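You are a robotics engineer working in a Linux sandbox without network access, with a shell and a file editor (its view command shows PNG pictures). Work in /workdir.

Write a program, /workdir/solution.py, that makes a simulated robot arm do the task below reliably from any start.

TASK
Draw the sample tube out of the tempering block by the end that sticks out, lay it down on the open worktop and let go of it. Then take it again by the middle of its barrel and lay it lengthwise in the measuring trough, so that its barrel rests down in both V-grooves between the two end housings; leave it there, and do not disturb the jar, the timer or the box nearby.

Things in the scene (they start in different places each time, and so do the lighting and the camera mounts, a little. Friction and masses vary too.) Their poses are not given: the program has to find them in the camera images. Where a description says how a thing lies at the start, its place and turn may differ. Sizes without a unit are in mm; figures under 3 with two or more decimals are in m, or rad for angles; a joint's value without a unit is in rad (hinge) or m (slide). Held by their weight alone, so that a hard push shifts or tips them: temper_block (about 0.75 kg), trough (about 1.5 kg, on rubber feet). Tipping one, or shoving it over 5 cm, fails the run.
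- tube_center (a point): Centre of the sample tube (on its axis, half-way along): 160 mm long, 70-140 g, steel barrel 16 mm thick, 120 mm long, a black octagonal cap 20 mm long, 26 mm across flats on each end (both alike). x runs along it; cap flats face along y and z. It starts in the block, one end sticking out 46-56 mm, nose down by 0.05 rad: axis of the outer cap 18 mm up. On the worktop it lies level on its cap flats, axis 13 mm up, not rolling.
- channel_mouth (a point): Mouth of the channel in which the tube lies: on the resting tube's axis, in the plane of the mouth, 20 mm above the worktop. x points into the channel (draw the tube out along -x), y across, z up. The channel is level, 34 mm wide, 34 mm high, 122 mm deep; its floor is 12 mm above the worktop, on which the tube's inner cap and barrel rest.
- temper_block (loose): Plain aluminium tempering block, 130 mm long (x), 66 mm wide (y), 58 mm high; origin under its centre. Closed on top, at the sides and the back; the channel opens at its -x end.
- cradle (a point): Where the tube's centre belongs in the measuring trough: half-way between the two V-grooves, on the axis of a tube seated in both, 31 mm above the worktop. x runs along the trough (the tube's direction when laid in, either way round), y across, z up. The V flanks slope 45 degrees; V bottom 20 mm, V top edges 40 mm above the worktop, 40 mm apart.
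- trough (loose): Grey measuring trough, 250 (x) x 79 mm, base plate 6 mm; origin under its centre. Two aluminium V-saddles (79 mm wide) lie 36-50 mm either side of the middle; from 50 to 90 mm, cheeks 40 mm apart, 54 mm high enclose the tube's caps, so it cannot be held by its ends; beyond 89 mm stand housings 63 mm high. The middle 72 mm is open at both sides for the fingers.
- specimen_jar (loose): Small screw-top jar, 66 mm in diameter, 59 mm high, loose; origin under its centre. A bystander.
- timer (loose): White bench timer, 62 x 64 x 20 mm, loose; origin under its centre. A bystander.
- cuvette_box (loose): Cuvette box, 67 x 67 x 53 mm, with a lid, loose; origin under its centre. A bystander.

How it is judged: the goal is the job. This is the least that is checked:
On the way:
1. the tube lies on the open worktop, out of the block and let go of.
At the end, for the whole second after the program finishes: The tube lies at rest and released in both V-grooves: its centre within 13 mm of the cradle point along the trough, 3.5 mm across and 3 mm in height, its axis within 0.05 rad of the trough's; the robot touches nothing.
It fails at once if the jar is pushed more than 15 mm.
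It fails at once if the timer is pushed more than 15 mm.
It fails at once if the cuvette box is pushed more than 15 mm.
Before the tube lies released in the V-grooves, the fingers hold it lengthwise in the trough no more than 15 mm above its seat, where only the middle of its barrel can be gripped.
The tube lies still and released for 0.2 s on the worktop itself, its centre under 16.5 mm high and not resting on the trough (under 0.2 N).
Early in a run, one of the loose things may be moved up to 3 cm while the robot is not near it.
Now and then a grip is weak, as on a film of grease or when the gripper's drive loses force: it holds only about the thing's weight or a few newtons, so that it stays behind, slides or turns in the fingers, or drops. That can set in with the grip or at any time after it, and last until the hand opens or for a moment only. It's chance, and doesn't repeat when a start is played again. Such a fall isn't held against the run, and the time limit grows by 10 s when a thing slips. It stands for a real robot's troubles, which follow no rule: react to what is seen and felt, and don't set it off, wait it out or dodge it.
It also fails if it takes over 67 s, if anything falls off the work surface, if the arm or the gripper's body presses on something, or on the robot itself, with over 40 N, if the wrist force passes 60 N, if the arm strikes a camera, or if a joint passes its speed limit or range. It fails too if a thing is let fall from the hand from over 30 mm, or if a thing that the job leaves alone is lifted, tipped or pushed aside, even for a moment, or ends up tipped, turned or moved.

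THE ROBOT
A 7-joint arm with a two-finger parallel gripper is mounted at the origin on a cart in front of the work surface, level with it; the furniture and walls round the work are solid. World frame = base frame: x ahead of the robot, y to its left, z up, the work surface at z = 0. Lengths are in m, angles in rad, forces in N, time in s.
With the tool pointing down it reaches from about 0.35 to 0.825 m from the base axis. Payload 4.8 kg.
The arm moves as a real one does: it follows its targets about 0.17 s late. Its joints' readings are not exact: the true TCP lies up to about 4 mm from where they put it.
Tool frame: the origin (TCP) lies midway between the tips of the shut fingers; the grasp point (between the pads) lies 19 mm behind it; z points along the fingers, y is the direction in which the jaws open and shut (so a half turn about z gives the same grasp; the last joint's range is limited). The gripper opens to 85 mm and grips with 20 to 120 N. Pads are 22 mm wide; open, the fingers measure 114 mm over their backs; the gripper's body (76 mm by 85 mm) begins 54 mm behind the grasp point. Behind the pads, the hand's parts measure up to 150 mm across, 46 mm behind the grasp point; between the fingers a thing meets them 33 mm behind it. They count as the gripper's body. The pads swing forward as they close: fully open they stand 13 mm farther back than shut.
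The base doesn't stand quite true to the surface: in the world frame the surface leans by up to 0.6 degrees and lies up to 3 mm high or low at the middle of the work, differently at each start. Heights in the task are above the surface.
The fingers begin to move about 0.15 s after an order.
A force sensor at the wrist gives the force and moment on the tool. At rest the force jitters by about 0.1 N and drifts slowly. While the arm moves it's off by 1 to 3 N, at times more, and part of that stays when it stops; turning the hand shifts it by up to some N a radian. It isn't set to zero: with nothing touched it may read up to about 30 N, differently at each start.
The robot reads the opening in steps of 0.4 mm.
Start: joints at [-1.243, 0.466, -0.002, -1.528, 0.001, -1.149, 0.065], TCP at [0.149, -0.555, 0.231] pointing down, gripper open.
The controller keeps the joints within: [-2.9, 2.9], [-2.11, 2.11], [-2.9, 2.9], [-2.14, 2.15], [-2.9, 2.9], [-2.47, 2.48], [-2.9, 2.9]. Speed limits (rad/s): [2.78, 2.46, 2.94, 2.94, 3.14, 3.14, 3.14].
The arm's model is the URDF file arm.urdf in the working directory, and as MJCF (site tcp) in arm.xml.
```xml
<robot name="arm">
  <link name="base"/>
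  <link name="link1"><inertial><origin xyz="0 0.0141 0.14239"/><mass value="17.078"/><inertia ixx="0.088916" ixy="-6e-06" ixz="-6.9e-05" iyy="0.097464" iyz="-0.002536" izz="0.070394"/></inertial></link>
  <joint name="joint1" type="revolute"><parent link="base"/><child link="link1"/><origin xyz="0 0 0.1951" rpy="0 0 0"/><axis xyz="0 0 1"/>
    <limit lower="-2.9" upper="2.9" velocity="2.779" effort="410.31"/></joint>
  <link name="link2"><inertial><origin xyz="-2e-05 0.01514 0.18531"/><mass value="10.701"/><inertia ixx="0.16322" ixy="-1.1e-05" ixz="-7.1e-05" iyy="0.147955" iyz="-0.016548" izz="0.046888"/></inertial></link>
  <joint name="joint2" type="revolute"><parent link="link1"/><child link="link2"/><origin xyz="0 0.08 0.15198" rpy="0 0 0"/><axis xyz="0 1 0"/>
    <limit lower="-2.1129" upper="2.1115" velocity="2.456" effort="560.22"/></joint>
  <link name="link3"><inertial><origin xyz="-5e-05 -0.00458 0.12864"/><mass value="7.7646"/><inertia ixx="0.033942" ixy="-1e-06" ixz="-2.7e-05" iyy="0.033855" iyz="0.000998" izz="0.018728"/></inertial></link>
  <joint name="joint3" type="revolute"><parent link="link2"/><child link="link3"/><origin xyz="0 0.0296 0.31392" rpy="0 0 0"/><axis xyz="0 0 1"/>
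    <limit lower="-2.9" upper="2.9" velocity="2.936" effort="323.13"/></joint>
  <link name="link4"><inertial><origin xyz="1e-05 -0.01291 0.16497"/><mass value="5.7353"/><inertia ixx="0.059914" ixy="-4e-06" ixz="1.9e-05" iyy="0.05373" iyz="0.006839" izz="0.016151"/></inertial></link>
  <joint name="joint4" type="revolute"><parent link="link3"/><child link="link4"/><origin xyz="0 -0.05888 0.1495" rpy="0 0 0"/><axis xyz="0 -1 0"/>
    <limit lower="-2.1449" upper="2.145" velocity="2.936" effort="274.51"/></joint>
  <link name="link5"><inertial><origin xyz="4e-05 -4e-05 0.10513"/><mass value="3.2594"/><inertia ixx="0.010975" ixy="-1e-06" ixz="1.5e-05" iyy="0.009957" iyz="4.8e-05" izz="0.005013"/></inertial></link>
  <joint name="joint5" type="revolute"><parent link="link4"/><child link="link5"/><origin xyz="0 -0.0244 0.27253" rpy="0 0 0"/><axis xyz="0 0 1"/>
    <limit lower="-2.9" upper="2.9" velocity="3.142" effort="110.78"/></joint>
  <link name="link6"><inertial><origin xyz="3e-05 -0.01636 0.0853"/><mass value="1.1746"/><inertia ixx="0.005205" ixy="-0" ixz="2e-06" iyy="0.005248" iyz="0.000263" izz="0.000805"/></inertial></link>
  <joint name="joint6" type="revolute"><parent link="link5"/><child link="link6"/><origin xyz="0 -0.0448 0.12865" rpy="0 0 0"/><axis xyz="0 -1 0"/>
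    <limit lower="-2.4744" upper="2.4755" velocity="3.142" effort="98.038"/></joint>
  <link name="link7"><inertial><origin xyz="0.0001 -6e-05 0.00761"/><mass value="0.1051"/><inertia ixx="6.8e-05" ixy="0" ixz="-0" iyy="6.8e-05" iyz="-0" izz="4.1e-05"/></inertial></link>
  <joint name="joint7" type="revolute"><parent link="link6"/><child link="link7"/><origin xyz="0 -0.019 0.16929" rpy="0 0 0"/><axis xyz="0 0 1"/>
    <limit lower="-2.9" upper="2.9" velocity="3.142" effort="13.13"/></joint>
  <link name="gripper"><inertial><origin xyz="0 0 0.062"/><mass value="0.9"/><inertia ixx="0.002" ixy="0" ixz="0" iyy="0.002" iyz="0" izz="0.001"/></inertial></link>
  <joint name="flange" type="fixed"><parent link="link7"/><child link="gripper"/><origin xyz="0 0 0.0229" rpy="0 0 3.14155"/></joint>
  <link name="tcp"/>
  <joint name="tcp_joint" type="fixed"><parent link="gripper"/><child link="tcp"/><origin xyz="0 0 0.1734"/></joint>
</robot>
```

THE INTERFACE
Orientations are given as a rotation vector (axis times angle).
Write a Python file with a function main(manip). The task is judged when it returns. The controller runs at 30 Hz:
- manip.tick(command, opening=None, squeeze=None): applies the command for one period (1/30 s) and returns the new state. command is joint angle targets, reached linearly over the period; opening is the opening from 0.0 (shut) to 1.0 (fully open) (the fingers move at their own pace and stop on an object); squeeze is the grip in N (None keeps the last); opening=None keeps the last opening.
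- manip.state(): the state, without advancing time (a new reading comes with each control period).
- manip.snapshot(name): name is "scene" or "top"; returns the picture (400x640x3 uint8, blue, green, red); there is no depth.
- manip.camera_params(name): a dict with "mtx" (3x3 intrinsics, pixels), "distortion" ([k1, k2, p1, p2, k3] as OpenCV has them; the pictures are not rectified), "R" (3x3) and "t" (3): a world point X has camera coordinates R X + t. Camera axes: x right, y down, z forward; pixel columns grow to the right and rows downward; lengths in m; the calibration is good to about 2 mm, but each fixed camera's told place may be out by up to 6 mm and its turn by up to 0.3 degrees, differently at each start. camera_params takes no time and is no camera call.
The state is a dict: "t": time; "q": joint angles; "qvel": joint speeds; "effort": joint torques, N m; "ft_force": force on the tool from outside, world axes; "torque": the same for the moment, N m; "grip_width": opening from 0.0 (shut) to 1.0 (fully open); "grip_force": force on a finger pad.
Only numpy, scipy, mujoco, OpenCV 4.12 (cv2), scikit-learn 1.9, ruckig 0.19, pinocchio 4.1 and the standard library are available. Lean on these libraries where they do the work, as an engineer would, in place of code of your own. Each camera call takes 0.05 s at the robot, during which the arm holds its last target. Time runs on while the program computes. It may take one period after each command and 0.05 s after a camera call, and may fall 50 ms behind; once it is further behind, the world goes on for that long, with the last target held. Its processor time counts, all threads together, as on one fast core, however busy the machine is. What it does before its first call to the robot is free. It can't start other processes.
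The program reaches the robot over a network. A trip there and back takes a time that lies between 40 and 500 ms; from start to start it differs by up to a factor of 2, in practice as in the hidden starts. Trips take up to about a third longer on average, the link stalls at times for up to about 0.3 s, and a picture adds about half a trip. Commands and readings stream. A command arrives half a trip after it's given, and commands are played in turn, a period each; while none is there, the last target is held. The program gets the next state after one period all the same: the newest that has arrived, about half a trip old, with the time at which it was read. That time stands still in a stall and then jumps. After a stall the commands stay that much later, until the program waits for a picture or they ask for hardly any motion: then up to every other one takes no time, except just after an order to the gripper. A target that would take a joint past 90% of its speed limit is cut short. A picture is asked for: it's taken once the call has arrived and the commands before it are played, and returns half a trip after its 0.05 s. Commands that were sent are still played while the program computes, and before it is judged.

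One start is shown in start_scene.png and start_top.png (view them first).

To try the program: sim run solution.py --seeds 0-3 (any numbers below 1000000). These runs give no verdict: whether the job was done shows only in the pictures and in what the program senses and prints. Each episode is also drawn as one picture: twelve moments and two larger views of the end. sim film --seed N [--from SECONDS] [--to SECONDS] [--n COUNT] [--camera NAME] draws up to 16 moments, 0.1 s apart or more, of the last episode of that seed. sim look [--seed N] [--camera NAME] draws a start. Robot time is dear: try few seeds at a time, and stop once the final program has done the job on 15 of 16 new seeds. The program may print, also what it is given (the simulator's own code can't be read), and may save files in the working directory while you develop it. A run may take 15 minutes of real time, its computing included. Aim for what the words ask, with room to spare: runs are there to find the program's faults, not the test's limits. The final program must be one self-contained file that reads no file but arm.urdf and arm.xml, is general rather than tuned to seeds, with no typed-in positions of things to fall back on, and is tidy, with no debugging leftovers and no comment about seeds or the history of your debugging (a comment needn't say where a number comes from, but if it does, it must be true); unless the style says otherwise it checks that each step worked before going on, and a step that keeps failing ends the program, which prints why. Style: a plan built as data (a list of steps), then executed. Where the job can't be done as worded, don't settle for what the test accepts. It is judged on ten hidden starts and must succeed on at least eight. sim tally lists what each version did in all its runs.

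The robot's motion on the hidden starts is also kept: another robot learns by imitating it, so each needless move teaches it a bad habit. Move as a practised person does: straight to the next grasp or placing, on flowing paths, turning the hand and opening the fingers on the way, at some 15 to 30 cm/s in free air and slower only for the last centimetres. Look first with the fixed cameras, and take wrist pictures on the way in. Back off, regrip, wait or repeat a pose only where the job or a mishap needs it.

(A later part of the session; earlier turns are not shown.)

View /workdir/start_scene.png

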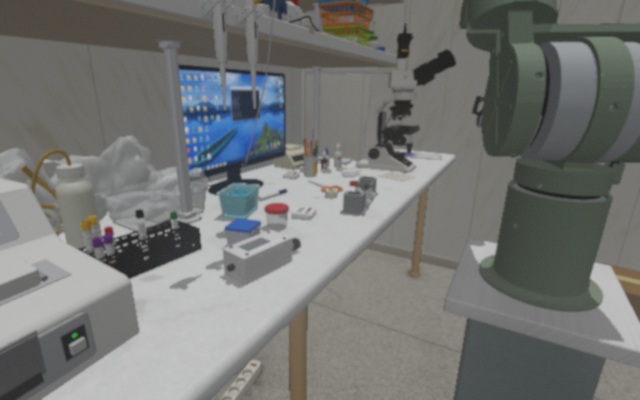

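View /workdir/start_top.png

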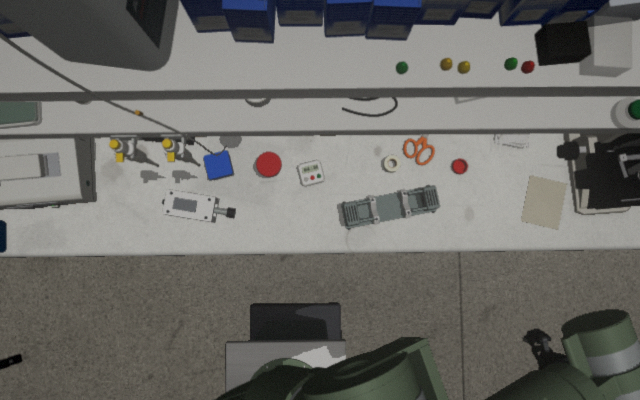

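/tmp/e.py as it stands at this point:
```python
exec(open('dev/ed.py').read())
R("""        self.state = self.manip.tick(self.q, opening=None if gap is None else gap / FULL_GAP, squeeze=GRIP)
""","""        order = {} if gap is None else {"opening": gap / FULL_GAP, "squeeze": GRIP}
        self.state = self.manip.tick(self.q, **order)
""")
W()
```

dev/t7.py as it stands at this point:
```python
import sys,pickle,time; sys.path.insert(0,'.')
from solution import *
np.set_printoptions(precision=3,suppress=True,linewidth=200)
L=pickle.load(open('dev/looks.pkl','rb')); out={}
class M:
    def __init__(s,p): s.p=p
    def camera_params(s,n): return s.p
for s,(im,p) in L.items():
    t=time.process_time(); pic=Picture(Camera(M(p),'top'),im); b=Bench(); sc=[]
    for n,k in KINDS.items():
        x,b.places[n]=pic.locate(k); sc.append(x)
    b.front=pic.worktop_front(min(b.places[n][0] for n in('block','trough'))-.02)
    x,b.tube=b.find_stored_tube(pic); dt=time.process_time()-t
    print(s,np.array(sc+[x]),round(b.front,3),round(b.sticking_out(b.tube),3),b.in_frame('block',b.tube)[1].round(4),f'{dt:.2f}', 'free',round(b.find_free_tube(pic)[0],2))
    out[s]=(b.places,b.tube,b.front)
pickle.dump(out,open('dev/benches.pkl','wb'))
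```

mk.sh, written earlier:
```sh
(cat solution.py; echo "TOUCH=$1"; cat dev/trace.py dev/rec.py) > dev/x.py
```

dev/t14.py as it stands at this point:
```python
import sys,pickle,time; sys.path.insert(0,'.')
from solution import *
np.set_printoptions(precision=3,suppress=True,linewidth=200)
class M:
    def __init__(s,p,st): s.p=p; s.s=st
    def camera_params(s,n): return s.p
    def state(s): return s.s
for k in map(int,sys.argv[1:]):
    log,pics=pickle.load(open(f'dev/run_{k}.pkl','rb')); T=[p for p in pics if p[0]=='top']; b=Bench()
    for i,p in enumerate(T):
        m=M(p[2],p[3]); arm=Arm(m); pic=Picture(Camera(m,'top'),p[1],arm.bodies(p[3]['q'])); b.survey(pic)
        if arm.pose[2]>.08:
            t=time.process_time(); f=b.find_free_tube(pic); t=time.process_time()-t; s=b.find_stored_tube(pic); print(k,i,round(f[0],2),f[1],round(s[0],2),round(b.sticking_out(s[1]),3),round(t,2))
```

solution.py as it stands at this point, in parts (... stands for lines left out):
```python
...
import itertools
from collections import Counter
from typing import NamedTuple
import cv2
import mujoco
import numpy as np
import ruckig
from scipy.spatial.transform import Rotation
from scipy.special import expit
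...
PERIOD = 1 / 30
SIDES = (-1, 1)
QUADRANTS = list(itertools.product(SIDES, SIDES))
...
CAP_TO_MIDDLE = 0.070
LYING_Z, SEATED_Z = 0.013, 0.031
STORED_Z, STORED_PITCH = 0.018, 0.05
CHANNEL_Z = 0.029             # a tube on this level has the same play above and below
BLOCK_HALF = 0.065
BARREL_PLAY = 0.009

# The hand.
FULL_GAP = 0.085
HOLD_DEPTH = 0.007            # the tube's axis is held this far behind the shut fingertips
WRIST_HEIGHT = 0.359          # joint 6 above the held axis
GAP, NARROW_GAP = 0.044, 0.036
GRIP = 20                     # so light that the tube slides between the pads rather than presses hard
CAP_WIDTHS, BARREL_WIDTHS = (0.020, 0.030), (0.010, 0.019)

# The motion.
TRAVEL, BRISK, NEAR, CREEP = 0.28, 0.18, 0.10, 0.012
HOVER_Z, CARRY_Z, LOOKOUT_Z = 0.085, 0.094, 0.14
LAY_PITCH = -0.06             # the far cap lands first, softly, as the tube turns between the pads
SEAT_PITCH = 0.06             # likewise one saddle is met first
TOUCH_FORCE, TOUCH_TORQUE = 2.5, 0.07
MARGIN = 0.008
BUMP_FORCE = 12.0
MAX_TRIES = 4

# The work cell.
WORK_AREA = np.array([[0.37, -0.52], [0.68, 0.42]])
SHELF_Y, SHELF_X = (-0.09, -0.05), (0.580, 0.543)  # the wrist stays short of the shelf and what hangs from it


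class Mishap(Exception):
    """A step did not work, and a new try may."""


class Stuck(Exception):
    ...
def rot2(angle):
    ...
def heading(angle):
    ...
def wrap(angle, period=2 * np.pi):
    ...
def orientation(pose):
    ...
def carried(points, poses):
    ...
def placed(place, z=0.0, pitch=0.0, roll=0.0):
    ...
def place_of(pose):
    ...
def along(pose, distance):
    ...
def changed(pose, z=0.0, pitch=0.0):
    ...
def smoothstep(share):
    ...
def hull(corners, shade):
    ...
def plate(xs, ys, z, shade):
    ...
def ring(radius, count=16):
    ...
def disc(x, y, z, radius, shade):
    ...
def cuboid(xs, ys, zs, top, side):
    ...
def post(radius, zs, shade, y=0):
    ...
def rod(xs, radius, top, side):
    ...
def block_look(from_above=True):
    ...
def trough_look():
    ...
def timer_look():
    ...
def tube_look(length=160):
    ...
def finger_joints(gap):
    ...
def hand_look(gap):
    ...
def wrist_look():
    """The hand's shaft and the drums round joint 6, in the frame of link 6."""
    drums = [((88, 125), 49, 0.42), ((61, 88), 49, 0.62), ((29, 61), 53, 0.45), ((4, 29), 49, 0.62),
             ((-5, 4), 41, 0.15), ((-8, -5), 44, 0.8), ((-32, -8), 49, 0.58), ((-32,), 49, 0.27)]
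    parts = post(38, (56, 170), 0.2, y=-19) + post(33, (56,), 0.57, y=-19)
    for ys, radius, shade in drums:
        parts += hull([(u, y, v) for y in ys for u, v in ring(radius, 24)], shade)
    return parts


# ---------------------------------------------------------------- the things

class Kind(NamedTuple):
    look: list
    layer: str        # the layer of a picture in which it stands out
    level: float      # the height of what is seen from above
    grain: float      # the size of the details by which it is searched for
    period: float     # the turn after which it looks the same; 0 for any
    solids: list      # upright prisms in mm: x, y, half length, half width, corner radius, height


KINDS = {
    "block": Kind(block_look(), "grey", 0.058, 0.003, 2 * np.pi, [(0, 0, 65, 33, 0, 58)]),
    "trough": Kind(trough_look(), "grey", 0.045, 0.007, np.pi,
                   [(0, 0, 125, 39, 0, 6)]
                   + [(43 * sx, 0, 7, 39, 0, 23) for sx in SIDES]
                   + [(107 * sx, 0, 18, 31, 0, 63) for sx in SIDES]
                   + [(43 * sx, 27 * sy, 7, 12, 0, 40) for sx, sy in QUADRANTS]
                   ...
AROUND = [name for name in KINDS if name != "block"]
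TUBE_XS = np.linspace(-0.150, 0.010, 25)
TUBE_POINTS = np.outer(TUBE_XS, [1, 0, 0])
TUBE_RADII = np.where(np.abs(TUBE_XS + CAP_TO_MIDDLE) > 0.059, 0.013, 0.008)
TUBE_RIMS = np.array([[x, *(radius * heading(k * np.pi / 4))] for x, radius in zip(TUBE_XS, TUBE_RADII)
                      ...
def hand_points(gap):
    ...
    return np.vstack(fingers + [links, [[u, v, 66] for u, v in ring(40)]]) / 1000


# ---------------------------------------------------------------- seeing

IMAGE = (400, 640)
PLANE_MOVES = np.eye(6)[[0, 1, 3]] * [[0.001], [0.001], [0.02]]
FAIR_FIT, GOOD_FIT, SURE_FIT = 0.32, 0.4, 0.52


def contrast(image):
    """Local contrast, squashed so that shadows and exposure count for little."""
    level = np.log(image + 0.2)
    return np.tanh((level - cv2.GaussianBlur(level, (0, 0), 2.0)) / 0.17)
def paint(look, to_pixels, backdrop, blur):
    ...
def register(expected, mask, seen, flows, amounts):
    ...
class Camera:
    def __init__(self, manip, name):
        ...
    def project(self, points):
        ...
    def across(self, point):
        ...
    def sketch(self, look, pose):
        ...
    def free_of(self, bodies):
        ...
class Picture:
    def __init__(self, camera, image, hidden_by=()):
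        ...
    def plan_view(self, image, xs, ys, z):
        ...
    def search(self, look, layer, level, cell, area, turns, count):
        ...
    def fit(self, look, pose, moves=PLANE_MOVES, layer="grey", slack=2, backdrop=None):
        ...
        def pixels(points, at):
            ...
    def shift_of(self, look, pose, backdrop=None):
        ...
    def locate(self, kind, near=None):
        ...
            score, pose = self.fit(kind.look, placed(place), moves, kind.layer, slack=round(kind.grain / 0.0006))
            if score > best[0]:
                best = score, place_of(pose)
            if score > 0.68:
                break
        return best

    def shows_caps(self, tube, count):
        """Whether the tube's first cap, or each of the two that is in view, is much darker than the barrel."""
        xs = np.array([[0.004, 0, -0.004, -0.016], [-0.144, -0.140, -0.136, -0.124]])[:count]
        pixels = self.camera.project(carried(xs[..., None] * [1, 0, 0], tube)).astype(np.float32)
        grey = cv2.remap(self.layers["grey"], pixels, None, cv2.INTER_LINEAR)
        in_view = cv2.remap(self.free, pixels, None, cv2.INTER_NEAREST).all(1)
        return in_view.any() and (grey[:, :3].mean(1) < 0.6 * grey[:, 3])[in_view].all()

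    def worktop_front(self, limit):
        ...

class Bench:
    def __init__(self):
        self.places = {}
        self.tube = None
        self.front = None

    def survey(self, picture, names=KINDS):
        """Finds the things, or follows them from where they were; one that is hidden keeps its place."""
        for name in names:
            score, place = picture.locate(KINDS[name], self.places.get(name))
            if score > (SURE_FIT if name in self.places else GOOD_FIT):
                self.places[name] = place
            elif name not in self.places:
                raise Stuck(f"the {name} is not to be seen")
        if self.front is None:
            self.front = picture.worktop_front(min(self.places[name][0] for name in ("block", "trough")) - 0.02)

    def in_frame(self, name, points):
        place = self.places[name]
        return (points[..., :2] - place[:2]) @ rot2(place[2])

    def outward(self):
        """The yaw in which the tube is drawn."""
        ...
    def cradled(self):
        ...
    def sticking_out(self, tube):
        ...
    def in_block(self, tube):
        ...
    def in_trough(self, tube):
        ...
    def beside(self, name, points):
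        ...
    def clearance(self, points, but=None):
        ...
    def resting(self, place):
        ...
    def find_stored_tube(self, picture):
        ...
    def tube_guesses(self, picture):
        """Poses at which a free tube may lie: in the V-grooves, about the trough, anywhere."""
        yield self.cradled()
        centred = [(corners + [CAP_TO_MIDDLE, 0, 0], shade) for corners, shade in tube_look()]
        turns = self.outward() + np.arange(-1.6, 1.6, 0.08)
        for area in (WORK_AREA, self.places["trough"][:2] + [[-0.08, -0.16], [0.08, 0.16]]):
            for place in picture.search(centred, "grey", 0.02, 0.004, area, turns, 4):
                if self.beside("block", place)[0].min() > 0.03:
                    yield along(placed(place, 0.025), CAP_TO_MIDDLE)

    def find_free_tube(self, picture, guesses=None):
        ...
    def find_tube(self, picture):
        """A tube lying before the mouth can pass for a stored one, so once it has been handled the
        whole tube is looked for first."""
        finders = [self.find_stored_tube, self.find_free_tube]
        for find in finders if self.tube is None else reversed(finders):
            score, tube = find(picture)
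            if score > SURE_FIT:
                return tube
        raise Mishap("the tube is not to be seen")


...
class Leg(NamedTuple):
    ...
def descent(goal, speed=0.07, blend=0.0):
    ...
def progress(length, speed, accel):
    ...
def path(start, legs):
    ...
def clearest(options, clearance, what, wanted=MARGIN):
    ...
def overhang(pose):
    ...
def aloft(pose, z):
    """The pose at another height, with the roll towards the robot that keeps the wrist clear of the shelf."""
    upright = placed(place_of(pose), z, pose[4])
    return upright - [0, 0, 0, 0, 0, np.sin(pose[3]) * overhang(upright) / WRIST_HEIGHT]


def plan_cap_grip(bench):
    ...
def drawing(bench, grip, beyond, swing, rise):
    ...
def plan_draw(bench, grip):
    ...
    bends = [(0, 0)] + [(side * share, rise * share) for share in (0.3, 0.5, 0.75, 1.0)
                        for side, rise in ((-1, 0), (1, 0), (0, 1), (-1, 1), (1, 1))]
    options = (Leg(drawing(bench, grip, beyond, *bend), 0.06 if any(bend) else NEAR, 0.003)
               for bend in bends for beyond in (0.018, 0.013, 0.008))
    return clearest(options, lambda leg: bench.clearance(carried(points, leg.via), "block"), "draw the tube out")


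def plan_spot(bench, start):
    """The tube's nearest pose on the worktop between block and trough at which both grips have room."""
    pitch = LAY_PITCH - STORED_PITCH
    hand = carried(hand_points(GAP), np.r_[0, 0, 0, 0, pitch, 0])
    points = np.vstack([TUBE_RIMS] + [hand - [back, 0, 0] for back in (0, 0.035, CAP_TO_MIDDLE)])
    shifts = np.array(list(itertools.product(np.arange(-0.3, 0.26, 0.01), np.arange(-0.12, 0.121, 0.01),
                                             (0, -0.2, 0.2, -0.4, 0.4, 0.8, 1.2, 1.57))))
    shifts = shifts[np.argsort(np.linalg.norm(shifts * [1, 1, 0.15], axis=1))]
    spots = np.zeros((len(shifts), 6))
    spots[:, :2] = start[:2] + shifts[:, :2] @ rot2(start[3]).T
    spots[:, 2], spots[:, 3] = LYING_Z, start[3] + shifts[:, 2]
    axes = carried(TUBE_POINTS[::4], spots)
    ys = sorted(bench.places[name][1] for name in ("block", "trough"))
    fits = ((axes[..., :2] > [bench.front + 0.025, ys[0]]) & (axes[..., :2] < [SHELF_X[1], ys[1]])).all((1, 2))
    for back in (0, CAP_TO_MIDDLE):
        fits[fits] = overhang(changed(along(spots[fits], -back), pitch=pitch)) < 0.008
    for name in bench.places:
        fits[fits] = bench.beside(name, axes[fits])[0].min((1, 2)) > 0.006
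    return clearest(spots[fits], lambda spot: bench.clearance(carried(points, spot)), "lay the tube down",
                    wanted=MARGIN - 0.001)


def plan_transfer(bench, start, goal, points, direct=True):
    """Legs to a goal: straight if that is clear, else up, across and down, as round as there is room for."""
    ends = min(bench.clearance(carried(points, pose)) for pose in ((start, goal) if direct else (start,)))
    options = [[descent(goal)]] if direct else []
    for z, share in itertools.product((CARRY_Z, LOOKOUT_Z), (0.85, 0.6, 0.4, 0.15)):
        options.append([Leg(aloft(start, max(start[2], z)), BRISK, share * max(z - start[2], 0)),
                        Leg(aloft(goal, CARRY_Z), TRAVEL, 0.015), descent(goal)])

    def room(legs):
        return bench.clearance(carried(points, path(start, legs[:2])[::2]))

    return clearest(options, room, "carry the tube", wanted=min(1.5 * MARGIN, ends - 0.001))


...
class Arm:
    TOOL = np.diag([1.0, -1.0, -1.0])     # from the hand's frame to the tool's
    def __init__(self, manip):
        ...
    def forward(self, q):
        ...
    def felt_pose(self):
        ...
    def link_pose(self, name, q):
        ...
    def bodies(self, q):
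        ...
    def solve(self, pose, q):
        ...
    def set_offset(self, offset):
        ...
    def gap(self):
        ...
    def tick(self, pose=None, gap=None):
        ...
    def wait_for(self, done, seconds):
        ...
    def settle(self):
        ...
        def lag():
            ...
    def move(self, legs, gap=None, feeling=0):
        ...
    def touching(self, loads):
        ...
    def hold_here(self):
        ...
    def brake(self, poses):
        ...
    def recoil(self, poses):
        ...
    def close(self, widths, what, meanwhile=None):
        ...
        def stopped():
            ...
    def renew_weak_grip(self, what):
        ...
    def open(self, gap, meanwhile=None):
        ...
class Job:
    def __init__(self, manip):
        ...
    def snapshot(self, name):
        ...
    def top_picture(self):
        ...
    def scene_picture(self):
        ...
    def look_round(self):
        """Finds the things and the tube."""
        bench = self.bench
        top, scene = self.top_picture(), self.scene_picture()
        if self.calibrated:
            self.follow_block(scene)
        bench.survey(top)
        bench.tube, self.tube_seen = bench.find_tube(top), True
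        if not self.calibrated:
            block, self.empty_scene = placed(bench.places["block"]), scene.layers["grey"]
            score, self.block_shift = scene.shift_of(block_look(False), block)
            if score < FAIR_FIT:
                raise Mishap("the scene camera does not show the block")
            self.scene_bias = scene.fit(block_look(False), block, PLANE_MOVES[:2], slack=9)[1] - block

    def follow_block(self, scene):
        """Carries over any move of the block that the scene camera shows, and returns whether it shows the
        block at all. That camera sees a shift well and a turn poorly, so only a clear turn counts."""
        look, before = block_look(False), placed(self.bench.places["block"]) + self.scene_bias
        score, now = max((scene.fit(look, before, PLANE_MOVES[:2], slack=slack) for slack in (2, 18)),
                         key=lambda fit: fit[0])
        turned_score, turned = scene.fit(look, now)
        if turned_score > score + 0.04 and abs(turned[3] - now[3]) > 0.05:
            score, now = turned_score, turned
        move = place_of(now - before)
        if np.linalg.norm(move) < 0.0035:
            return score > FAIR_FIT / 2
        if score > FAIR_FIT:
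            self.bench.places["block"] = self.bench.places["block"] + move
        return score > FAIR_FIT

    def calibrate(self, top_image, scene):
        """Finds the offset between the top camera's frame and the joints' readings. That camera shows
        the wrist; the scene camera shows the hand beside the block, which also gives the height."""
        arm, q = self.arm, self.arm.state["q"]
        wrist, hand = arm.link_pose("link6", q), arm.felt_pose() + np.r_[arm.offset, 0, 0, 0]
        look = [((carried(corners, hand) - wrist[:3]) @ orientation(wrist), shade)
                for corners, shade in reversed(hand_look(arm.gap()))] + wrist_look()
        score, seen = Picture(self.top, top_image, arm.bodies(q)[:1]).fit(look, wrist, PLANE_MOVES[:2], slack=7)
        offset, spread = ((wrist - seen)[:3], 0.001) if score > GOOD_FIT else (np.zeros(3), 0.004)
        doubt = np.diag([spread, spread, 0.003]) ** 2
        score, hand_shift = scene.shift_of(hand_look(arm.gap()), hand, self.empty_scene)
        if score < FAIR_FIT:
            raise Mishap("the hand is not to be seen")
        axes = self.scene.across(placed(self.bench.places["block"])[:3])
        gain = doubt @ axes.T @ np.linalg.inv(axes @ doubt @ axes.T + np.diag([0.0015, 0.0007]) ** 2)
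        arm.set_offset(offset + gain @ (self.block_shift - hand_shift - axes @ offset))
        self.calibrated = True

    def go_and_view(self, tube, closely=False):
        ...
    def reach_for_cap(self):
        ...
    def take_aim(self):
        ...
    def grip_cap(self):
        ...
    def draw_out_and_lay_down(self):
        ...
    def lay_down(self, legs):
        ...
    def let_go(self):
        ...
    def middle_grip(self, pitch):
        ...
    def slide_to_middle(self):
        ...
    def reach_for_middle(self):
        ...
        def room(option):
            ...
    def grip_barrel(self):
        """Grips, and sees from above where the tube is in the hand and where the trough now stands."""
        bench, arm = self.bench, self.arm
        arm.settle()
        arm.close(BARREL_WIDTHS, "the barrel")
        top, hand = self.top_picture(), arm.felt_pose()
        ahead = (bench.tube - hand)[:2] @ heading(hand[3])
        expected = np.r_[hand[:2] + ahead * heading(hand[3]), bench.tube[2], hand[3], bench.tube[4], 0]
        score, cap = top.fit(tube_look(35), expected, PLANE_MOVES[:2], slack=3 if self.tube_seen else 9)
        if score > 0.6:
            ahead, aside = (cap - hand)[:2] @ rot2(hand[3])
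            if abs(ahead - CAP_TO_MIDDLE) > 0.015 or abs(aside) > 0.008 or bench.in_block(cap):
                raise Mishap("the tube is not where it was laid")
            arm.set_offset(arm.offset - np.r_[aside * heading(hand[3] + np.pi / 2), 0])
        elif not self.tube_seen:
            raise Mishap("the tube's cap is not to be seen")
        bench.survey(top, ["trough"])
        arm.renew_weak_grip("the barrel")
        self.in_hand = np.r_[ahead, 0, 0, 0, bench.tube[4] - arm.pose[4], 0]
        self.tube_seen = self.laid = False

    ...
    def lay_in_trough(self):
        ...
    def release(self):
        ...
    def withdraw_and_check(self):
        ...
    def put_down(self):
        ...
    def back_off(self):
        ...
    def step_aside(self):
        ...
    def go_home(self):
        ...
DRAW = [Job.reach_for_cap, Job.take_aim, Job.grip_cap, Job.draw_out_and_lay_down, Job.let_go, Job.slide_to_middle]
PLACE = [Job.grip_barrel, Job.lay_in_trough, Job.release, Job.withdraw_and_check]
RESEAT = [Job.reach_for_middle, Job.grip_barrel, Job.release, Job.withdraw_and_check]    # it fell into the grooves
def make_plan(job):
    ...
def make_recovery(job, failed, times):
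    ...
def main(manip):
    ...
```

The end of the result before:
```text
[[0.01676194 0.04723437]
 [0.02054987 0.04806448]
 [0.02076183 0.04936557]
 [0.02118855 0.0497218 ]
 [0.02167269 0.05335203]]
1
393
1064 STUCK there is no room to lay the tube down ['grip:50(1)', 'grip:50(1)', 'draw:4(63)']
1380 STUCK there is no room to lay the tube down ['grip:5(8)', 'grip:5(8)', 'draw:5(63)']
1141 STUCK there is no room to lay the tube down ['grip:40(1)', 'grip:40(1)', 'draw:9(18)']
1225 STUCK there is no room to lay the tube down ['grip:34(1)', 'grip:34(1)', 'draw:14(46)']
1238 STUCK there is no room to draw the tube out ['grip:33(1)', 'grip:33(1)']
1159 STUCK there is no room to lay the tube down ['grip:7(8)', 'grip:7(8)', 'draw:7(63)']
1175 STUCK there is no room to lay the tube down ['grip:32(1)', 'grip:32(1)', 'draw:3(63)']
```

```bash
cd /workdir && export OMP_NUM_THREADS=1 OPENBLAS_NUM_THREADS=1; cat > /tmp/e.py <<'E'
exec(open('dev/ed.py').read())
SEC("def plan_spot(bench, start):","def plan_transfer",'''def open_spots(bench, start, pitch):
    """Poses of the tube on the bare worktop at which the hand can hold it with this pitch, the nearest first."""
    shifts = np.stack(np.meshgrid(np.arange(-0.5, 0.26, 0.01), np.arange(-0.2, 0.201, 0.01),
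                                  (0, -0.2, 0.2, -0.4, 0.4, -0.6, 0.6, 0.8, 1.2, 1.57)), -1).reshape(-1, 3)
    low = [bench.front + 0.025, bench.places["trough"][1]]
    for batch in np.array_split(shifts[np.argsort(np.linalg.norm(shifts * [1, 1, 0.15], axis=1))], 20):
        spots = np.zeros((len(batch), 6))
        spots[:, :2] = start[:2] + batch[:, :2] @ rot2(start[3]).T
        spots[:, 2], spots[:, 3] = LYING_Z, start[3] + batch[:, 2]
        axes = carried(TUBE_POINTS[::4], spots)
        fits = ((axes[..., :2] > low) & (axes[..., :2] < BARE_UP_TO)).all((1, 2))
        for back in (0, CAP_TO_MIDDLE):
            hands = changed(along(spots, -back), pitch=pitch)
            fits &= (overhang(hands) < 0.008) & (np.arctan2(hands[:, 1], hands[:, 0]) - hands[:, 3] < MOST_TWIST)
        for name in bench.places:
            fits[fits] = bench.beside(name, axes[fits])[0].min((1, 2)) > 0.006
        yield from spots[fits]


def plan_spot(bench, start):
    """The tube's nearest pose on the worktop at which both grips have room."""
    pitch = LAY_PITCH - STORED_PITCH
    hand = carried(hand_points(GAP), np.r_[0, 0, 0, 0, pitch, 0])
    points = np.vstack([TUBE_RIMS] + [hand - [back, 0, 0] for back in (0, 0.035, CAP_TO_MIDDLE)])
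    return clearest(open_spots(bench, start, pitch), lambda spot: bench.clearance(carried(points, spot)),
                    "lay the tube down", wanted=MARGIN - 0.001)


''')
R("SHELF_Y, SHELF_X =","BARE_UP_TO = (0.575, 0.37)                         # the lab's clutter stands beyond this x and y\nSHELF_Y, SHELF_X =")
R("GAP, NARROW_GAP =","MOST_TWIST = 2.45             # how far joint 7 lets the hand turn clockwise from the arm's direction\nGAP, NARROW_GAP =")
R("turns = self.outward() + np.arange(-1.6, 1.6, 0.08)","turns = np.arange(-2.3, 0.9, 0.08)")
W()
t=open('dev/t10.py').read().replace("[int(os.environ['SYN'])-1::4]",""); open('dev/t10.py','w').write(t)
E
python /tmp/e.py; python dev/t10.py > /tmp/o.txt; SYN=1 python dev/t10.py > /tmp/s.txt; cat /tmp/o.txt /tmp/s.txt > /tmp/all.txt; grep -v T= /tmp/all.txt; grep "^205" /tmp/o.txt; for k in 3 6; do sort -t= -k$k -n -r /tmp/all.txt | head -4; echo; done;  for k in 8 9; do sort -t= -k$k -n /tmp/all.txt | head -6; echo; done; grep -E "(lay|draw|grip|carry):[0-4]\(" /tmp/all.txt
```

```text
1238 STUCK there is no room to draw the tube out ['grip:33(1)', 'grip:33(1)']
205 T=18.3 cpu=2.11 q3=-0.22 q4=-2.078 q7=2.46 v=0.96 shelf=44 pip=60 roll=0.00,0.00 grip:50(1) draw:13(58) lay:10(94) carry:10(6) carry:14(2) [ 0.428  0.168 -1.621] [ 0.382 -0.077]
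1064 T=18.3 cpu=2.48 q3=-0.16 q4=-2.070 q7=2.45 v=0.94 shelf=39 pip=27 roll=0.00,0.00 grip:50(1) draw:4(63) lay:10(91) carry:10(6) carry:14(2) [ 0.427  0.161 -1.611] [ 0.478 -0.048]
1175 T=18.2 cpu=2.38 q3=-0.22 q4=-2.078 q7=2.40 v=0.78 shelf=37 pip=40 roll=0.00,0.02 grip:32(1) draw:3(63) lay:10(190) carry:10(6) carry:14(2) [ 0.432  0.148 -1.511] [ 0.342 -0.187]
1023 T=17.0 cpu=2.19 q3=-0.24 q4=-2.080 q7=1.91 v=1.06 shelf=29 pip=26 roll=0.03,0.07 grip:34(1) draw:8(63) lay:10(113) carry:9(6) carry:10(1) [ 0.414 -0.046 -1.638] [ 0.373 -0.115]
1074 T=18.3 cpu=2.17 q3=-0.22 q4=-2.078 q7=2.30 v=0.80 shelf=32 pip=42 roll=0.00,0.09 grip:50(1) draw:9(28) lay:8(273) carry:10(6) carry:14(2) [ 0.436  0.134 -1.583] [ 0.342 -0.187]

1005 T=17.2 cpu=1.61 q3=-0.28 q4=-2.086 q7=2.64 v=1.32 shelf=42 pip=37 roll=0.00,0.00 grip:50(1) draw:7(63) lay:8(100) carry:7(6) carry:11(2) [ 0.469 -0.188 -2.038] [ 0.259 -0.404]
7 T=17.7 cpu=1.06 q3=-0.27 q4=-2.084 q7=2.63 v=1.84 shelf=29 pip=38 roll=0.00,0.12 grip:50(1) draw:5(63) lay:8(18) carry:3(6) carry:9(2) [ 0.439  0.014 -1.408] [ 0.355 -0.243]
1073 T=16.8 cpu=1.44 q3=-0.22 q4=-2.078 q7=2.53 v=1.56 shelf=31 pip=22 roll=0.01,0.07 grip:24(1) draw:10(58) lay:9(60) carry:10(6) carry:8(1) [ 0.418 -0.022 -1.716] [ 0.359 -0.152]
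205 T=18.3 cpu=2.11 q3=-0.22 q4=-2.078 q7=2.46 v=0.96 shelf=44 pip=60 roll=0.00,0.00 grip:50(1) draw:13(58) lay:10(94) carry:10(6) carry:14(2) [ 0.428  0.168 -1.621] [ 0.382 -0.077]

1238 STUCK there is no room to draw the tube out ['grip:33(1)', 'grip:33(1)']
1240 T=14.5 cpu=0.60 q3=-0.20 q4=-2.076 q7=2.01 v=1.21 shelf=9 pip=38 roll=0.00,0.22 grip:50(1) draw:50(1) lay:18(1) carry:17(1) carry:17(1) [ 0.471 -0.061 -1.649] [ 0.377 -0.206]
1100 T=14.3 cpu=0.57 q3=-0.19 q4=-2.075 q7=2.07 v=1.33 shelf=11 pip=49 roll=0.00,0.20 grip:36(1) draw:42(1) lay:18(1) carry:17(1) carry:17(1) [ 0.45  -0.076 -1.754] [ 0.377 -0.206]
1087 T=14.4 cpu=0.63 q3=-0.25 q4=-2.082 q7=1.91 v=1.22 shelf=12 pip=71 roll=0.00,0.19 grip:50(1) draw:50(1) lay:18(1) carry:17(1) carry:17(1) [ 0.429 -0.099 -1.725] [ 0.334 -0.344]
1193 T=14.5 cpu=0.68 q3=-0.11 q4=-2.061 q7=1.65 v=0.89 shelf=12 pip=25 roll=0.01,0.21 grip:12(1) draw:19(1) lay:18(1) carry:17(1) carry:17(1) [ 0.504 -0.098 -1.352] [ 0.377 -0.206]
1311 T=14.2 cpu=0.70 q3=-0.17 q4=-2.071 q7=1.95 v=1.27 shelf=12 pip=47 roll=0.00,0.19 grip:50(1) draw:50(1) lay:18(1) carry:17(1) carry:17(1) [ 0.46  -0.1   -1.673] [ 0.377 -0.206]

1238 STUCK there is no room to draw the tube out ['grip:33(1)', 'grip:33(1)']
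1026 T=16.1 cpu=1.01 q3=-0.22 q4=-2.078 q7=1.48 v=0.79 shelf=34 pip=11 roll=0.04,0.07 grip:50(1) draw:9(24) lay:12(12) carry:6(3) carry:13(1) [ 0.507 -0.086 -1.044] [ 0.342 -0.187]
1191 T=15.2 cpu=0.75 q3=-0.27 q4=-2.084 q7=1.88 v=1.16 shelf=39 pip=13 roll=0.02,0.01 grip:26(1) draw:25(1) lay:18(1) carry:17(1) carry:17(1) [ 0.505  0.011 -1.378] [ 0.322 -0.22 ]
1385 T=15.3 cpu=0.79 q3=-0.26 q4=-2.083 q7=1.85 v=1.14 shelf=25 pip=13 roll=0.05,0.18 grip:45(1) draw:28(1) lay:18(1) carry:17(1) carry:17(1) [ 0.506  0.015 -1.349] [ 0.377 -0.206]
1374 T=15.2 cpu=0.63 q3=-0.26 q4=-2.083 q7=1.90 v=1.14 shelf=30 pip=16 roll=0.02,0.05 grip:28(1) draw:14(1) lay:10(1) carry:16(1) carry:17(1) [ 0.499  0.003 -1.413] [ 0.298 -0.376]
1 T=15.3 cpu=0.60 q3=-0.25 q4=-2.082 q7=1.89 v=1.13 shelf=34 pip=18 roll=0.02,0.06 grip:43(1) draw:24(1) lay:18(1) carry:17(1) carry:17(1) [ 0.5    0.001 -1.405] [ 0.322 -0.22 ]

7 T=17.7 cpu=1.06 q3=-0.27 q4=-2.084 q7=2.63 v=1.84 shelf=29 pip=38 roll=0.00,0.12 grip:50(1) draw:5(63) lay:8(18) carry:3(6) carry:9(2) [ 0.439  0.014 -1.408] [ 0.355 -0.243]
1064 T=18.3 cpu=2.48 q3=-0.16 q4=-2.070 q7=2.45 v=0.94 shelf=39 pip=27 roll=0.00,0.00 grip:50(1) draw:4(63) lay:10(91) carry:10(6) carry:14(2) [ 0.427  0.161 -1.611] [ 0.478 -0.048]
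1099 T=16.0 cpu=1.02 q3=-0.22 q4=-2.078 q7=2.33 v=1.61 shelf=69 pip=50 roll=0.00,0.00 grip:50(1) draw:9(36) lay:8(3) carry:4(2) carry:8(1) [ 0.428 -0.094 -2.115] [ 0.47  -0.095]
1175 T=18.2 cpu=2.38 q3=-0.22 q4=-2.078 q7=2.40 v=0.78 shelf=37 pip=40 roll=0.00,0.02 grip:32(1) draw:3(63) lay:10(190) carry:10(6) carry:14(2) [ 0.432  0.148 -1.511] [ 0.342 -0.187]
1215 T=15.6 cpu=1.51 q3=-0.19 q4=-2.074 q7=1.99 v=1.09 shelf=54 pip=46 roll=0.00,0.00 grip:50(1) draw:3(63) lay:8(80) carry:3(1) carry:16(1) [ 0.54  -0.134 -0.928] [ 0.298 -0.376]
1353 T=17.0 cpu=2.14 q3=-0.20 q4=-2.076 q7=1.71 v=1.06 shelf=56 pip=32 roll=0.00,0.00 grip:50(1) draw:11(22) lay:4(137) carry:11(2) carry:4(1) [ 0.512 -0.011 -0.926] [ 0.259 -0.404]
```

```bash
cd /workdir && export OMP_NUM_THREADS=1 OPENBLAS_NUM_THREADS=1; cat > /tmp/e.py <<'E'
exec(open('dev/ed.py').read())
R("[(0, 0, 65, 33, 0, 58)])","[(0, 0, 65, 33, 0, 58), (70, 0, 6, 8, 0, 38)])")
R("""    upright = placed(place_of(pose), z, pose[4])
    return upright - [0, 0, 0, 0, 0, np.sin(pose[3]) * overhang(upright) / WRIST_HEIGHT]
""","""    pose = placed(place_of(pose), z, pose[4])
    for _ in range(3):
        pose[5] -= np.sin(pose[3]) * overhang(pose) / WRIST_HEIGHT
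    return pose
""")
W()
E
python /tmp/e.py; python dev/t10.py > /tmp/o.txt; SYN=1 python dev/t10.py > /tmp/s.txt; cat /tmp/o.txt /tmp/s.txt > /tmp/all.txt; grep -v T= /tmp/all.txt; grep "^205" /tmp/o.txt;  for k in 8 9; do sort -t= -k$k -n /tmp/all.txt | sed -n 2,5p; echo; done; sed 's/.*roll=[0-9.]*,\([0-9.]*\).*/\1/' /tmp/all.txt | grep -v STUCK | sort -n | tail -3;  sed 's/.*roll=[0-9.]*,\([0-9.]*\).*/\1/' /tmp/o.txt | sort -n | tail -5; python dev/t14.py 14 11 | head -20
```

```text
1238 STUCK there is no room to draw the tube out ['grip:33(1)', 'grip:33(1)']
205 T=18.4 cpu=2.03 q3=-0.22 q4=-2.078 q7=2.56 v=0.96 shelf=44 pip=58 roll=0.00,0.00 grip:50(1) draw:13(58) lay:10(94) carry:13(7) carry:20(1) [ 0.41   0.176 -1.821] [ 0.382 -0.077]
1240 T=14.5 cpu=0.68 q3=-0.20 q4=-2.076 q7=2.01 v=1.36 shelf=18 pip=38 roll=0.00,0.26 grip:50(1) draw:50(1) lay:18(1) carry:17(1) carry:17(1) [ 0.471 -0.061 -1.649] [ 0.377 -0.206]
1100 T=14.3 cpu=0.73 q3=-0.19 q4=-2.075 q7=2.07 v=1.47 shelf=19 pip=49 roll=0.00,0.25 grip:36(1) draw:42(1) lay:18(1) carry:17(1) carry:17(1) [ 0.45  -0.076 -1.754] [ 0.377 -0.206]
1311 T=14.2 cpu=0.59 q3=-0.17 q4=-2.071 q7=1.95 v=1.41 shelf=19 pip=47 roll=0.00,0.24 grip:50(1) draw:50(1) lay:18(1) carry:17(1) carry:17(1) [ 0.46  -0.1   -1.673] [ 0.377 -0.206]
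1193 T=14.5 cpu=0.66 q3=-0.11 q4=-2.061 q7=1.65 v=0.90 shelf=20 pip=25 roll=0.01,0.25 grip:12(1) draw:19(1) lay:18(1) carry:17(1) carry:17(1) [ 0.504 -0.098 -1.352] [ 0.377 -0.206]

1141 T=18.3 cpu=1.69 q3=-0.03 q4=-2.040 q7=2.20 v=0.72 shelf=39 pip=10 roll=0.00,0.00 grip:40(1) draw:9(18) lay:9(78) carry:6(4) carry:19(2) [ 0.494  0.157 -1.51 ] [ 0.47  -0.095]
1026 T=16.1 cpu=0.94 q3=-0.22 q4=-2.078 q7=1.48 v=0.79 shelf=36 pip=12 roll=0.04,0.07 grip:50(1) draw:9(24) lay:12(12) carry:6(3) carry:13(1) [ 0.507 -0.086 -1.044] [ 0.342 -0.187]
1191 T=15.2 cpu=0.75 q3=-0.27 q4=-2.084 q7=1.88 v=1.16 shelf=40 pip=13 roll=0.02,0.01 grip:26(1) draw:26(1) lay:18(1) carry:17(1) carry:17(1) [ 0.505  0.011 -1.378] [ 0.322 -0.22 ]
1385 T=15.3 cpu=0.48 q3=-0.26 q4=-2.083 q7=1.85 v=1.14 shelf=32 pip=14 roll=0.05,0.20 grip:45(1) draw:28(1) lay:18(1) carry:17(1) carry:17(1) [ 0.506  0.015 -1.349] [ 0.377 -0.206]

0.25
0.26
0.26
0.19
0.19
0.19
0.19
0.20
14 0 0.47 [ 0.575  0.05   0.076 -0.218 -0.398  0.   ] 0.92 0.047 0.4
14 1 0.0 None 0.0 0.098 0.5
14 2 0.92 [ 0.433 -0.027  0.014 -1.716  0.08   0.   ] 0.92 0.154 0.19
14 3 0.0 None 0.0 0.114 0.43
14 5 0.88 [ 0.488 -0.103  0.013 -1.702  0.     0.   ] 0.2 0.16 0.11
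14 7 0.75 [ 0.519 -0.389  0.031 -1.435  0.     0.   ] 0.0 0.043 0.06
11 0 0.0 None 0.88 0.05 0.43
11 1 0.0 None 0.0 0.149 0.46
11 2 0.0 None 0.92 0.093 0.38
11 3 0.0 None 0.0 0.057 0.44
11 5 0.0 None 0.0 0.147 0.49
11 6 0.84 [ 0.488 -0.027  0.013 -1.536  0.     0.   ] 0.0 0.113 0.15
11 8 0.73 [ 0.51  -0.391  0.031 -1.829  0.     0.   ] 0.26 0.134 0.06
```

```bash
cd /workdir && export OMP_NUM_THREADS=1 OPENBLAS_NUM_THREADS=1; python dev/t7.py > /tmp/t7.txt; python - <<'E'
import re,numpy as np
L=[l for l in open('/tmp/t7.txt') if '[' in l]
S=np.array([[float(x) for x in re.search(r'\[(.*?)\]',l).group(1).split()] for l in L]); print(np.sort(S,0)[:3]); print(sorted(float(l.split()[-1]) for l in L)[-6:])
E
```

```text
[[0.441 0.463 0.766 0.685 0.706 0.775]
 [0.463 0.467 0.829 0.714 0.72  0.779]
 [0.519 0.519 0.854 0.729 0.732 0.818]]
[0.42, 0.42, 0.43, 0.44, 0.46, 0.53]
```

```bash
cd /workdir && export OMP_NUM_THREADS=1 OPENBLAS_NUM_THREADS=1; cat > /tmp/e.py <<'E'
exec(open('dev/ed.py').read())
SEC("    def survey(self","        if self.front is None",'''    def survey(self, picture, names=KINDS):
        """Finds the things, or follows them from where they were. One that the arm hides in part keeps
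        its place unless the fit is sure."""
        for name in names:
            kind, before = KINDS[name], self.places.get(name)
            score, place = picture.locate(kind, before)
            hidden = before is not None and picture.hides(kind.look, placed(before))
            if score > (SURE_FIT if hidden else FAIR_FIT):
                self.places[name] = place
            elif before is None:
                raise Stuck(f"the {name} is not to be seen")
''')
R("    def shows_caps(self","""    def hides(self, look, pose):
        \"\"\"Whether a good part of a look is behind the arm.\"\"\"
        pixels = self.camera.project(carried(np.vstack([corners for corners, _ in look]), pose))
        return cv2.remap(self.free, pixels[None].astype(np.float32), None, cv2.INTER_NEAREST).mean() < 0.85

    def shows_caps(self""")
R("""            if score > SURE_FIT:
                return tube""","""            if score > SURE_FIT or score > GOOD_FIT and self.in_trough(tube):
                return tube""")
R("FAIR_FIT, GOOD_FIT, SURE_FIT = 0.32, 0.4, 0.52","FAIR_FIT, GOOD_FIT, SURE_FIT = 0.32, 0.4, 0.6")
R("        if score > 0.6:\n            ahead","        if score > SURE_FIT:\n            ahead")
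W()
E
python /tmp/e.py; python - <<'E'
import sys,pickle; sys.path.insert(0,'.')
from solution import *
class M:
    def __init__(s,p,st): s.p=p; s.s=st
    def camera_params(s,n): return s.p
    def state(s): return s.s
for k in range(1,21):
    log,pics=pickle.load(open(f'dev/run_{k}.pkl','rb')); T=[p for p in pics if p[0]=='top']; b=Bench(); o=[]
    for i,p in enumerate(T):
        m=M(p[2],p[3]); pic=Picture(Camera(m,'top'),p[1],Arm(m).bodies(p[3]['q'])); old=dict(b.places); b.survey(pic)
        for n in old:
            d=np.linalg.norm((b.places[n]-old[n])[:2])*1e3
            if d>1.5: o.append(f"{i}:{n}:{d:.1f}")
    print(k,len(T),*o)
E
awk 'length>120' solution.py; unset OMP_NUM_THREADS OPENBLAS_NUM_THREADS;  sh dev/mk.sh 0 && sim run dev/x.py --seeds 205
```

```text
1 2 1:trough:19.6
2 10 1:trough:22.4
3 2 1:trough:22.3
4 4 1:trough:19.6
5 4 1:trough:17.3
6 4 1:trough:17.9
7 9 1:trough:25.1
8 2 1:trough:17.6
9 8 1:trough:21.9
10 4 1:trough:15.9
11 9 1:trough:21.9 6:block:2.9
12 7 1:trough:17.6
13 2 1:trough:15.8
14 8 1:trough:29.7
15 3 1:trough:15.8
16 6 2:trough:20.1
17 5 1:trough:25.7
18 5 1:trough:26.4
19 5 1:trough:15.8
20 3 1:trough:19.6
seed 205: ran (22.66 s, 0.7 s of it while the program computed)
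  peaks (forces smoothed over 0.04 s; joint_speed as a share of its limit): {'wrist_N': 11.63, 'joint_speed': 0.34}
  printed:
       shift 0.39 [-1.3  3.3]
       fit calibrate 0.73 [-0.3  2.   0.   0. ]
       shift 0.78 [-3.3  5. ]
       offset [-0.1 -2.  -2.5]
       moved trough [-7.9 18.  -2.5]
       touch t=12.4 cmd 21.6
       fit grip_barrel 0.88 [0.3 0.5 0.  0. ]
       offset [-0.3 -2.  -2.5]
       touch t=18.8 cmd 35.2
       free tube 0.71 [  474.3  -305.1    31.  -1515.8     0.      0. ] [-3.1  1.9]
    The tube lies in the V-grooves.
       end t=21.3
    saved 21
seed 205 drawn, picture: /workdir/pics/film_43_205.png
1 run
```

View /workdir/pics/film_43_205.png

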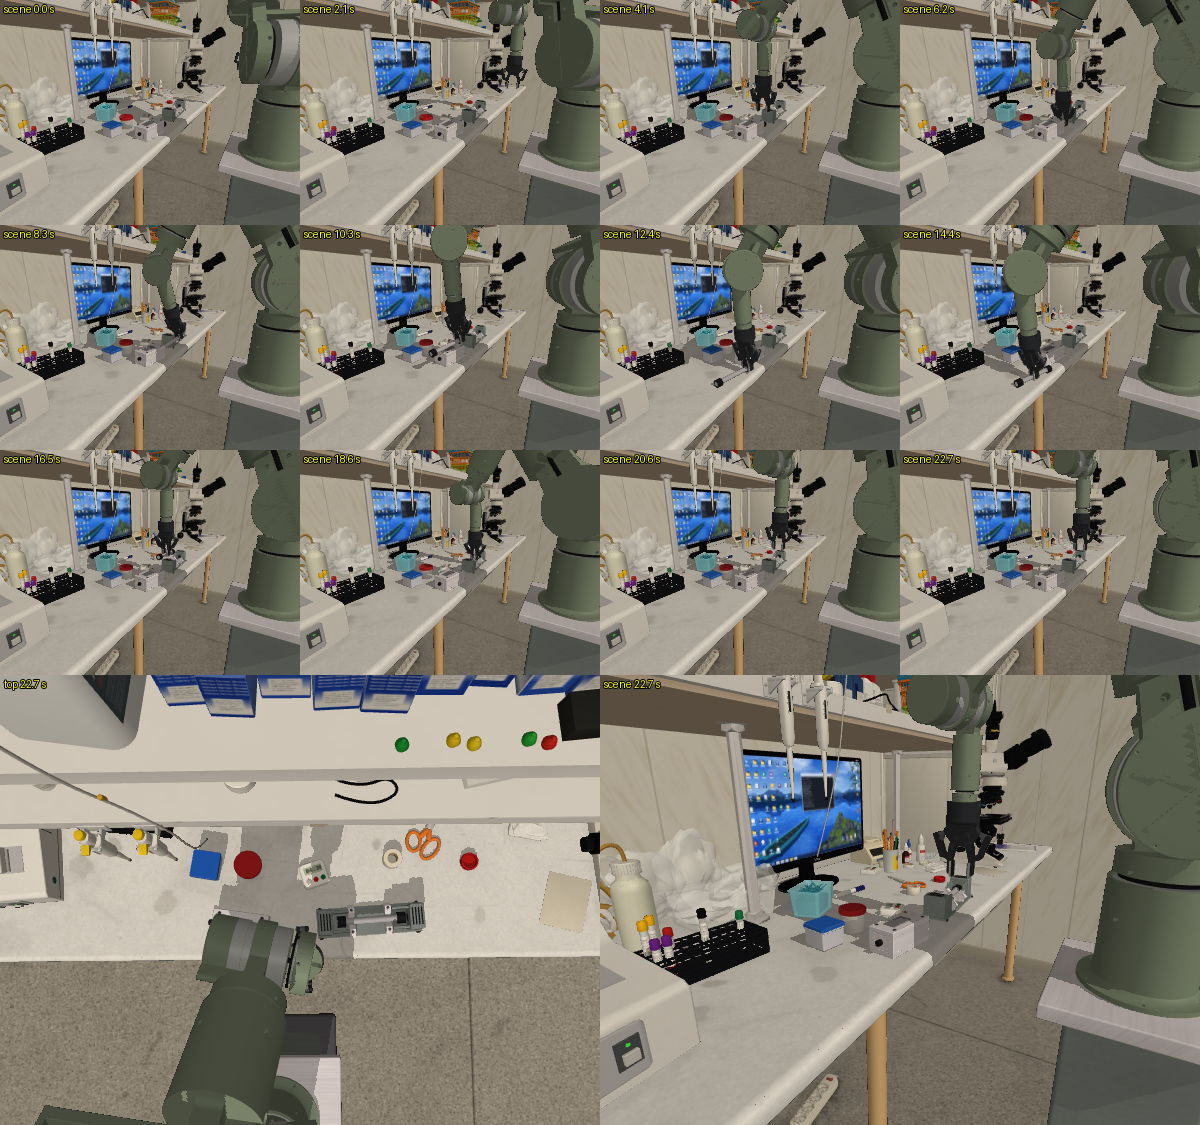

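```bash
cd /workdir && cat > /tmp/e.py <<'E'
exec(open('dev/ed.py').read())
R("bench.front + 0.025","bench.front + 0.032")
R("FAIR_FIT, GOOD_FIT, SURE_FIT = 0.32, 0.4, 0.6","FAINT_FIT, FAIR_FIT, GOOD_FIT, SURE_FIT = 0.24, 0.32, 0.4, 0.6")
R("return score > FAIR_FIT / 2","return score > FAINT_FIT")
R("""            if score < FAIR_FIT:
                raise Mishap("the scene camera""","""            if score < FAINT_FIT:
                raise Mishap("the scene camera""")
W()
E
python /tmp/e.py; (export OMP_NUM_THREADS=1 OPENBLAS_NUM_THREADS=1; python dev/t10.py > /tmp/o.txt; SYN=1 python dev/t10.py > /tmp/s.txt; cat /tmp/o.txt /tmp/s.txt > /tmp/all.txt; grep -v T= /tmp/all.txt; grep -E "^(205|7) " /tmp/o.txt;  grep -E "(lay|draw|grip|carry):[0-4]\(" /tmp/all.txt | cut -c1-170; grep -vc "lay:[0-9]*(1)" /tmp/o.txt); md5sum solution.py
```

```text
1238 STUCK there is no room to draw the tube out ['grip:33(1)', 'grip:33(1)']
1353 STUCK there is no room to lay the tube down ['grip:50(1)', 'grip:50(1)', 'draw:11(22)']
7 T=16.9 cpu=0.96 q3=-0.27 q4=-2.084 q7=2.63 v=1.19 shelf=34 pip=38 roll=0.00,0.14 grip:50(1) draw:5(63) lay:8(45) carry:3(2) carry:8(1) [ 0.449 -0.178 -2.008] [ 0.355 -0.243]
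7 T=16.9 cpu=0.96 q3=-0.27 q4=-2.084 q7=2.63 v=1.19 shelf=34 pip=38 roll=0.00,0.14 grip:50(1) draw:5(63) lay:8(45) carry:3(2) carry:8(1) [ 0.449 -0.178 -2.008] [ 0.355 -0
1064 T=18.4 cpu=2.03 q3=-0.16 q4=-2.070 q7=2.45 v=0.94 shelf=39 pip=27 roll=0.00,0.00 grip:50(1) draw:4(63) lay:13(51) carry:13(7) carry:19(2) [ 0.418  0.165 -1.611] [ 0.
1099 T=16.1 cpu=0.73 q3=-0.22 q4=-2.078 q7=2.32 v=1.63 shelf=62 pip=45 roll=0.00,0.00 grip:50(1) draw:9(36) lay:12(5) carry:4(2) carry:18(2) [ 0.437 -0.097 -2.115] [ 0.47
1175 T=18.1 cpu=1.85 q3=-0.22 q4=-2.078 q7=2.40 v=0.78 shelf=38 pip=17 roll=0.00,0.03 grip:32(1) draw:3(63) lay:7(121) carry:10(6) carry:7(1) [ 0.476  0.153 -1.711] [ 0.3
1215 T=15.6 cpu=1.04 q3=-0.19 q4=-2.074 q7=1.99 v=1.09 shelf=54 pip=46 roll=0.00,0.00 grip:50(1) draw:3(63) lay:8(74) carry:3(1) carry:16(1) [ 0.54  -0.134 -0.928] [ 0.29
1225 T=18.4 cpu=1.62 q3=-0.14 q4=-2.066 q7=2.31 v=0.94 shelf=56 pip=22 roll=0.05,0.00 grip:34(1) draw:14(46) lay:4(375) carry:12(6) carry:18(1) [ 0.418  0.14  -1.547] [ 0
1226 T=16.5 cpu=1.42 q3=-0.22 q4=-2.078 q7=1.93 v=1.03 shelf=38 pip=44 roll=0.00,0.00 grip:50(1) draw:10(31) lay:3(101) carry:10(2) carry:3(2) [ 0.466 -0.089 -1.63 ] [ 0.
5
2f6b421bba1de580158b5e36f9520ed5  solution.py
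```

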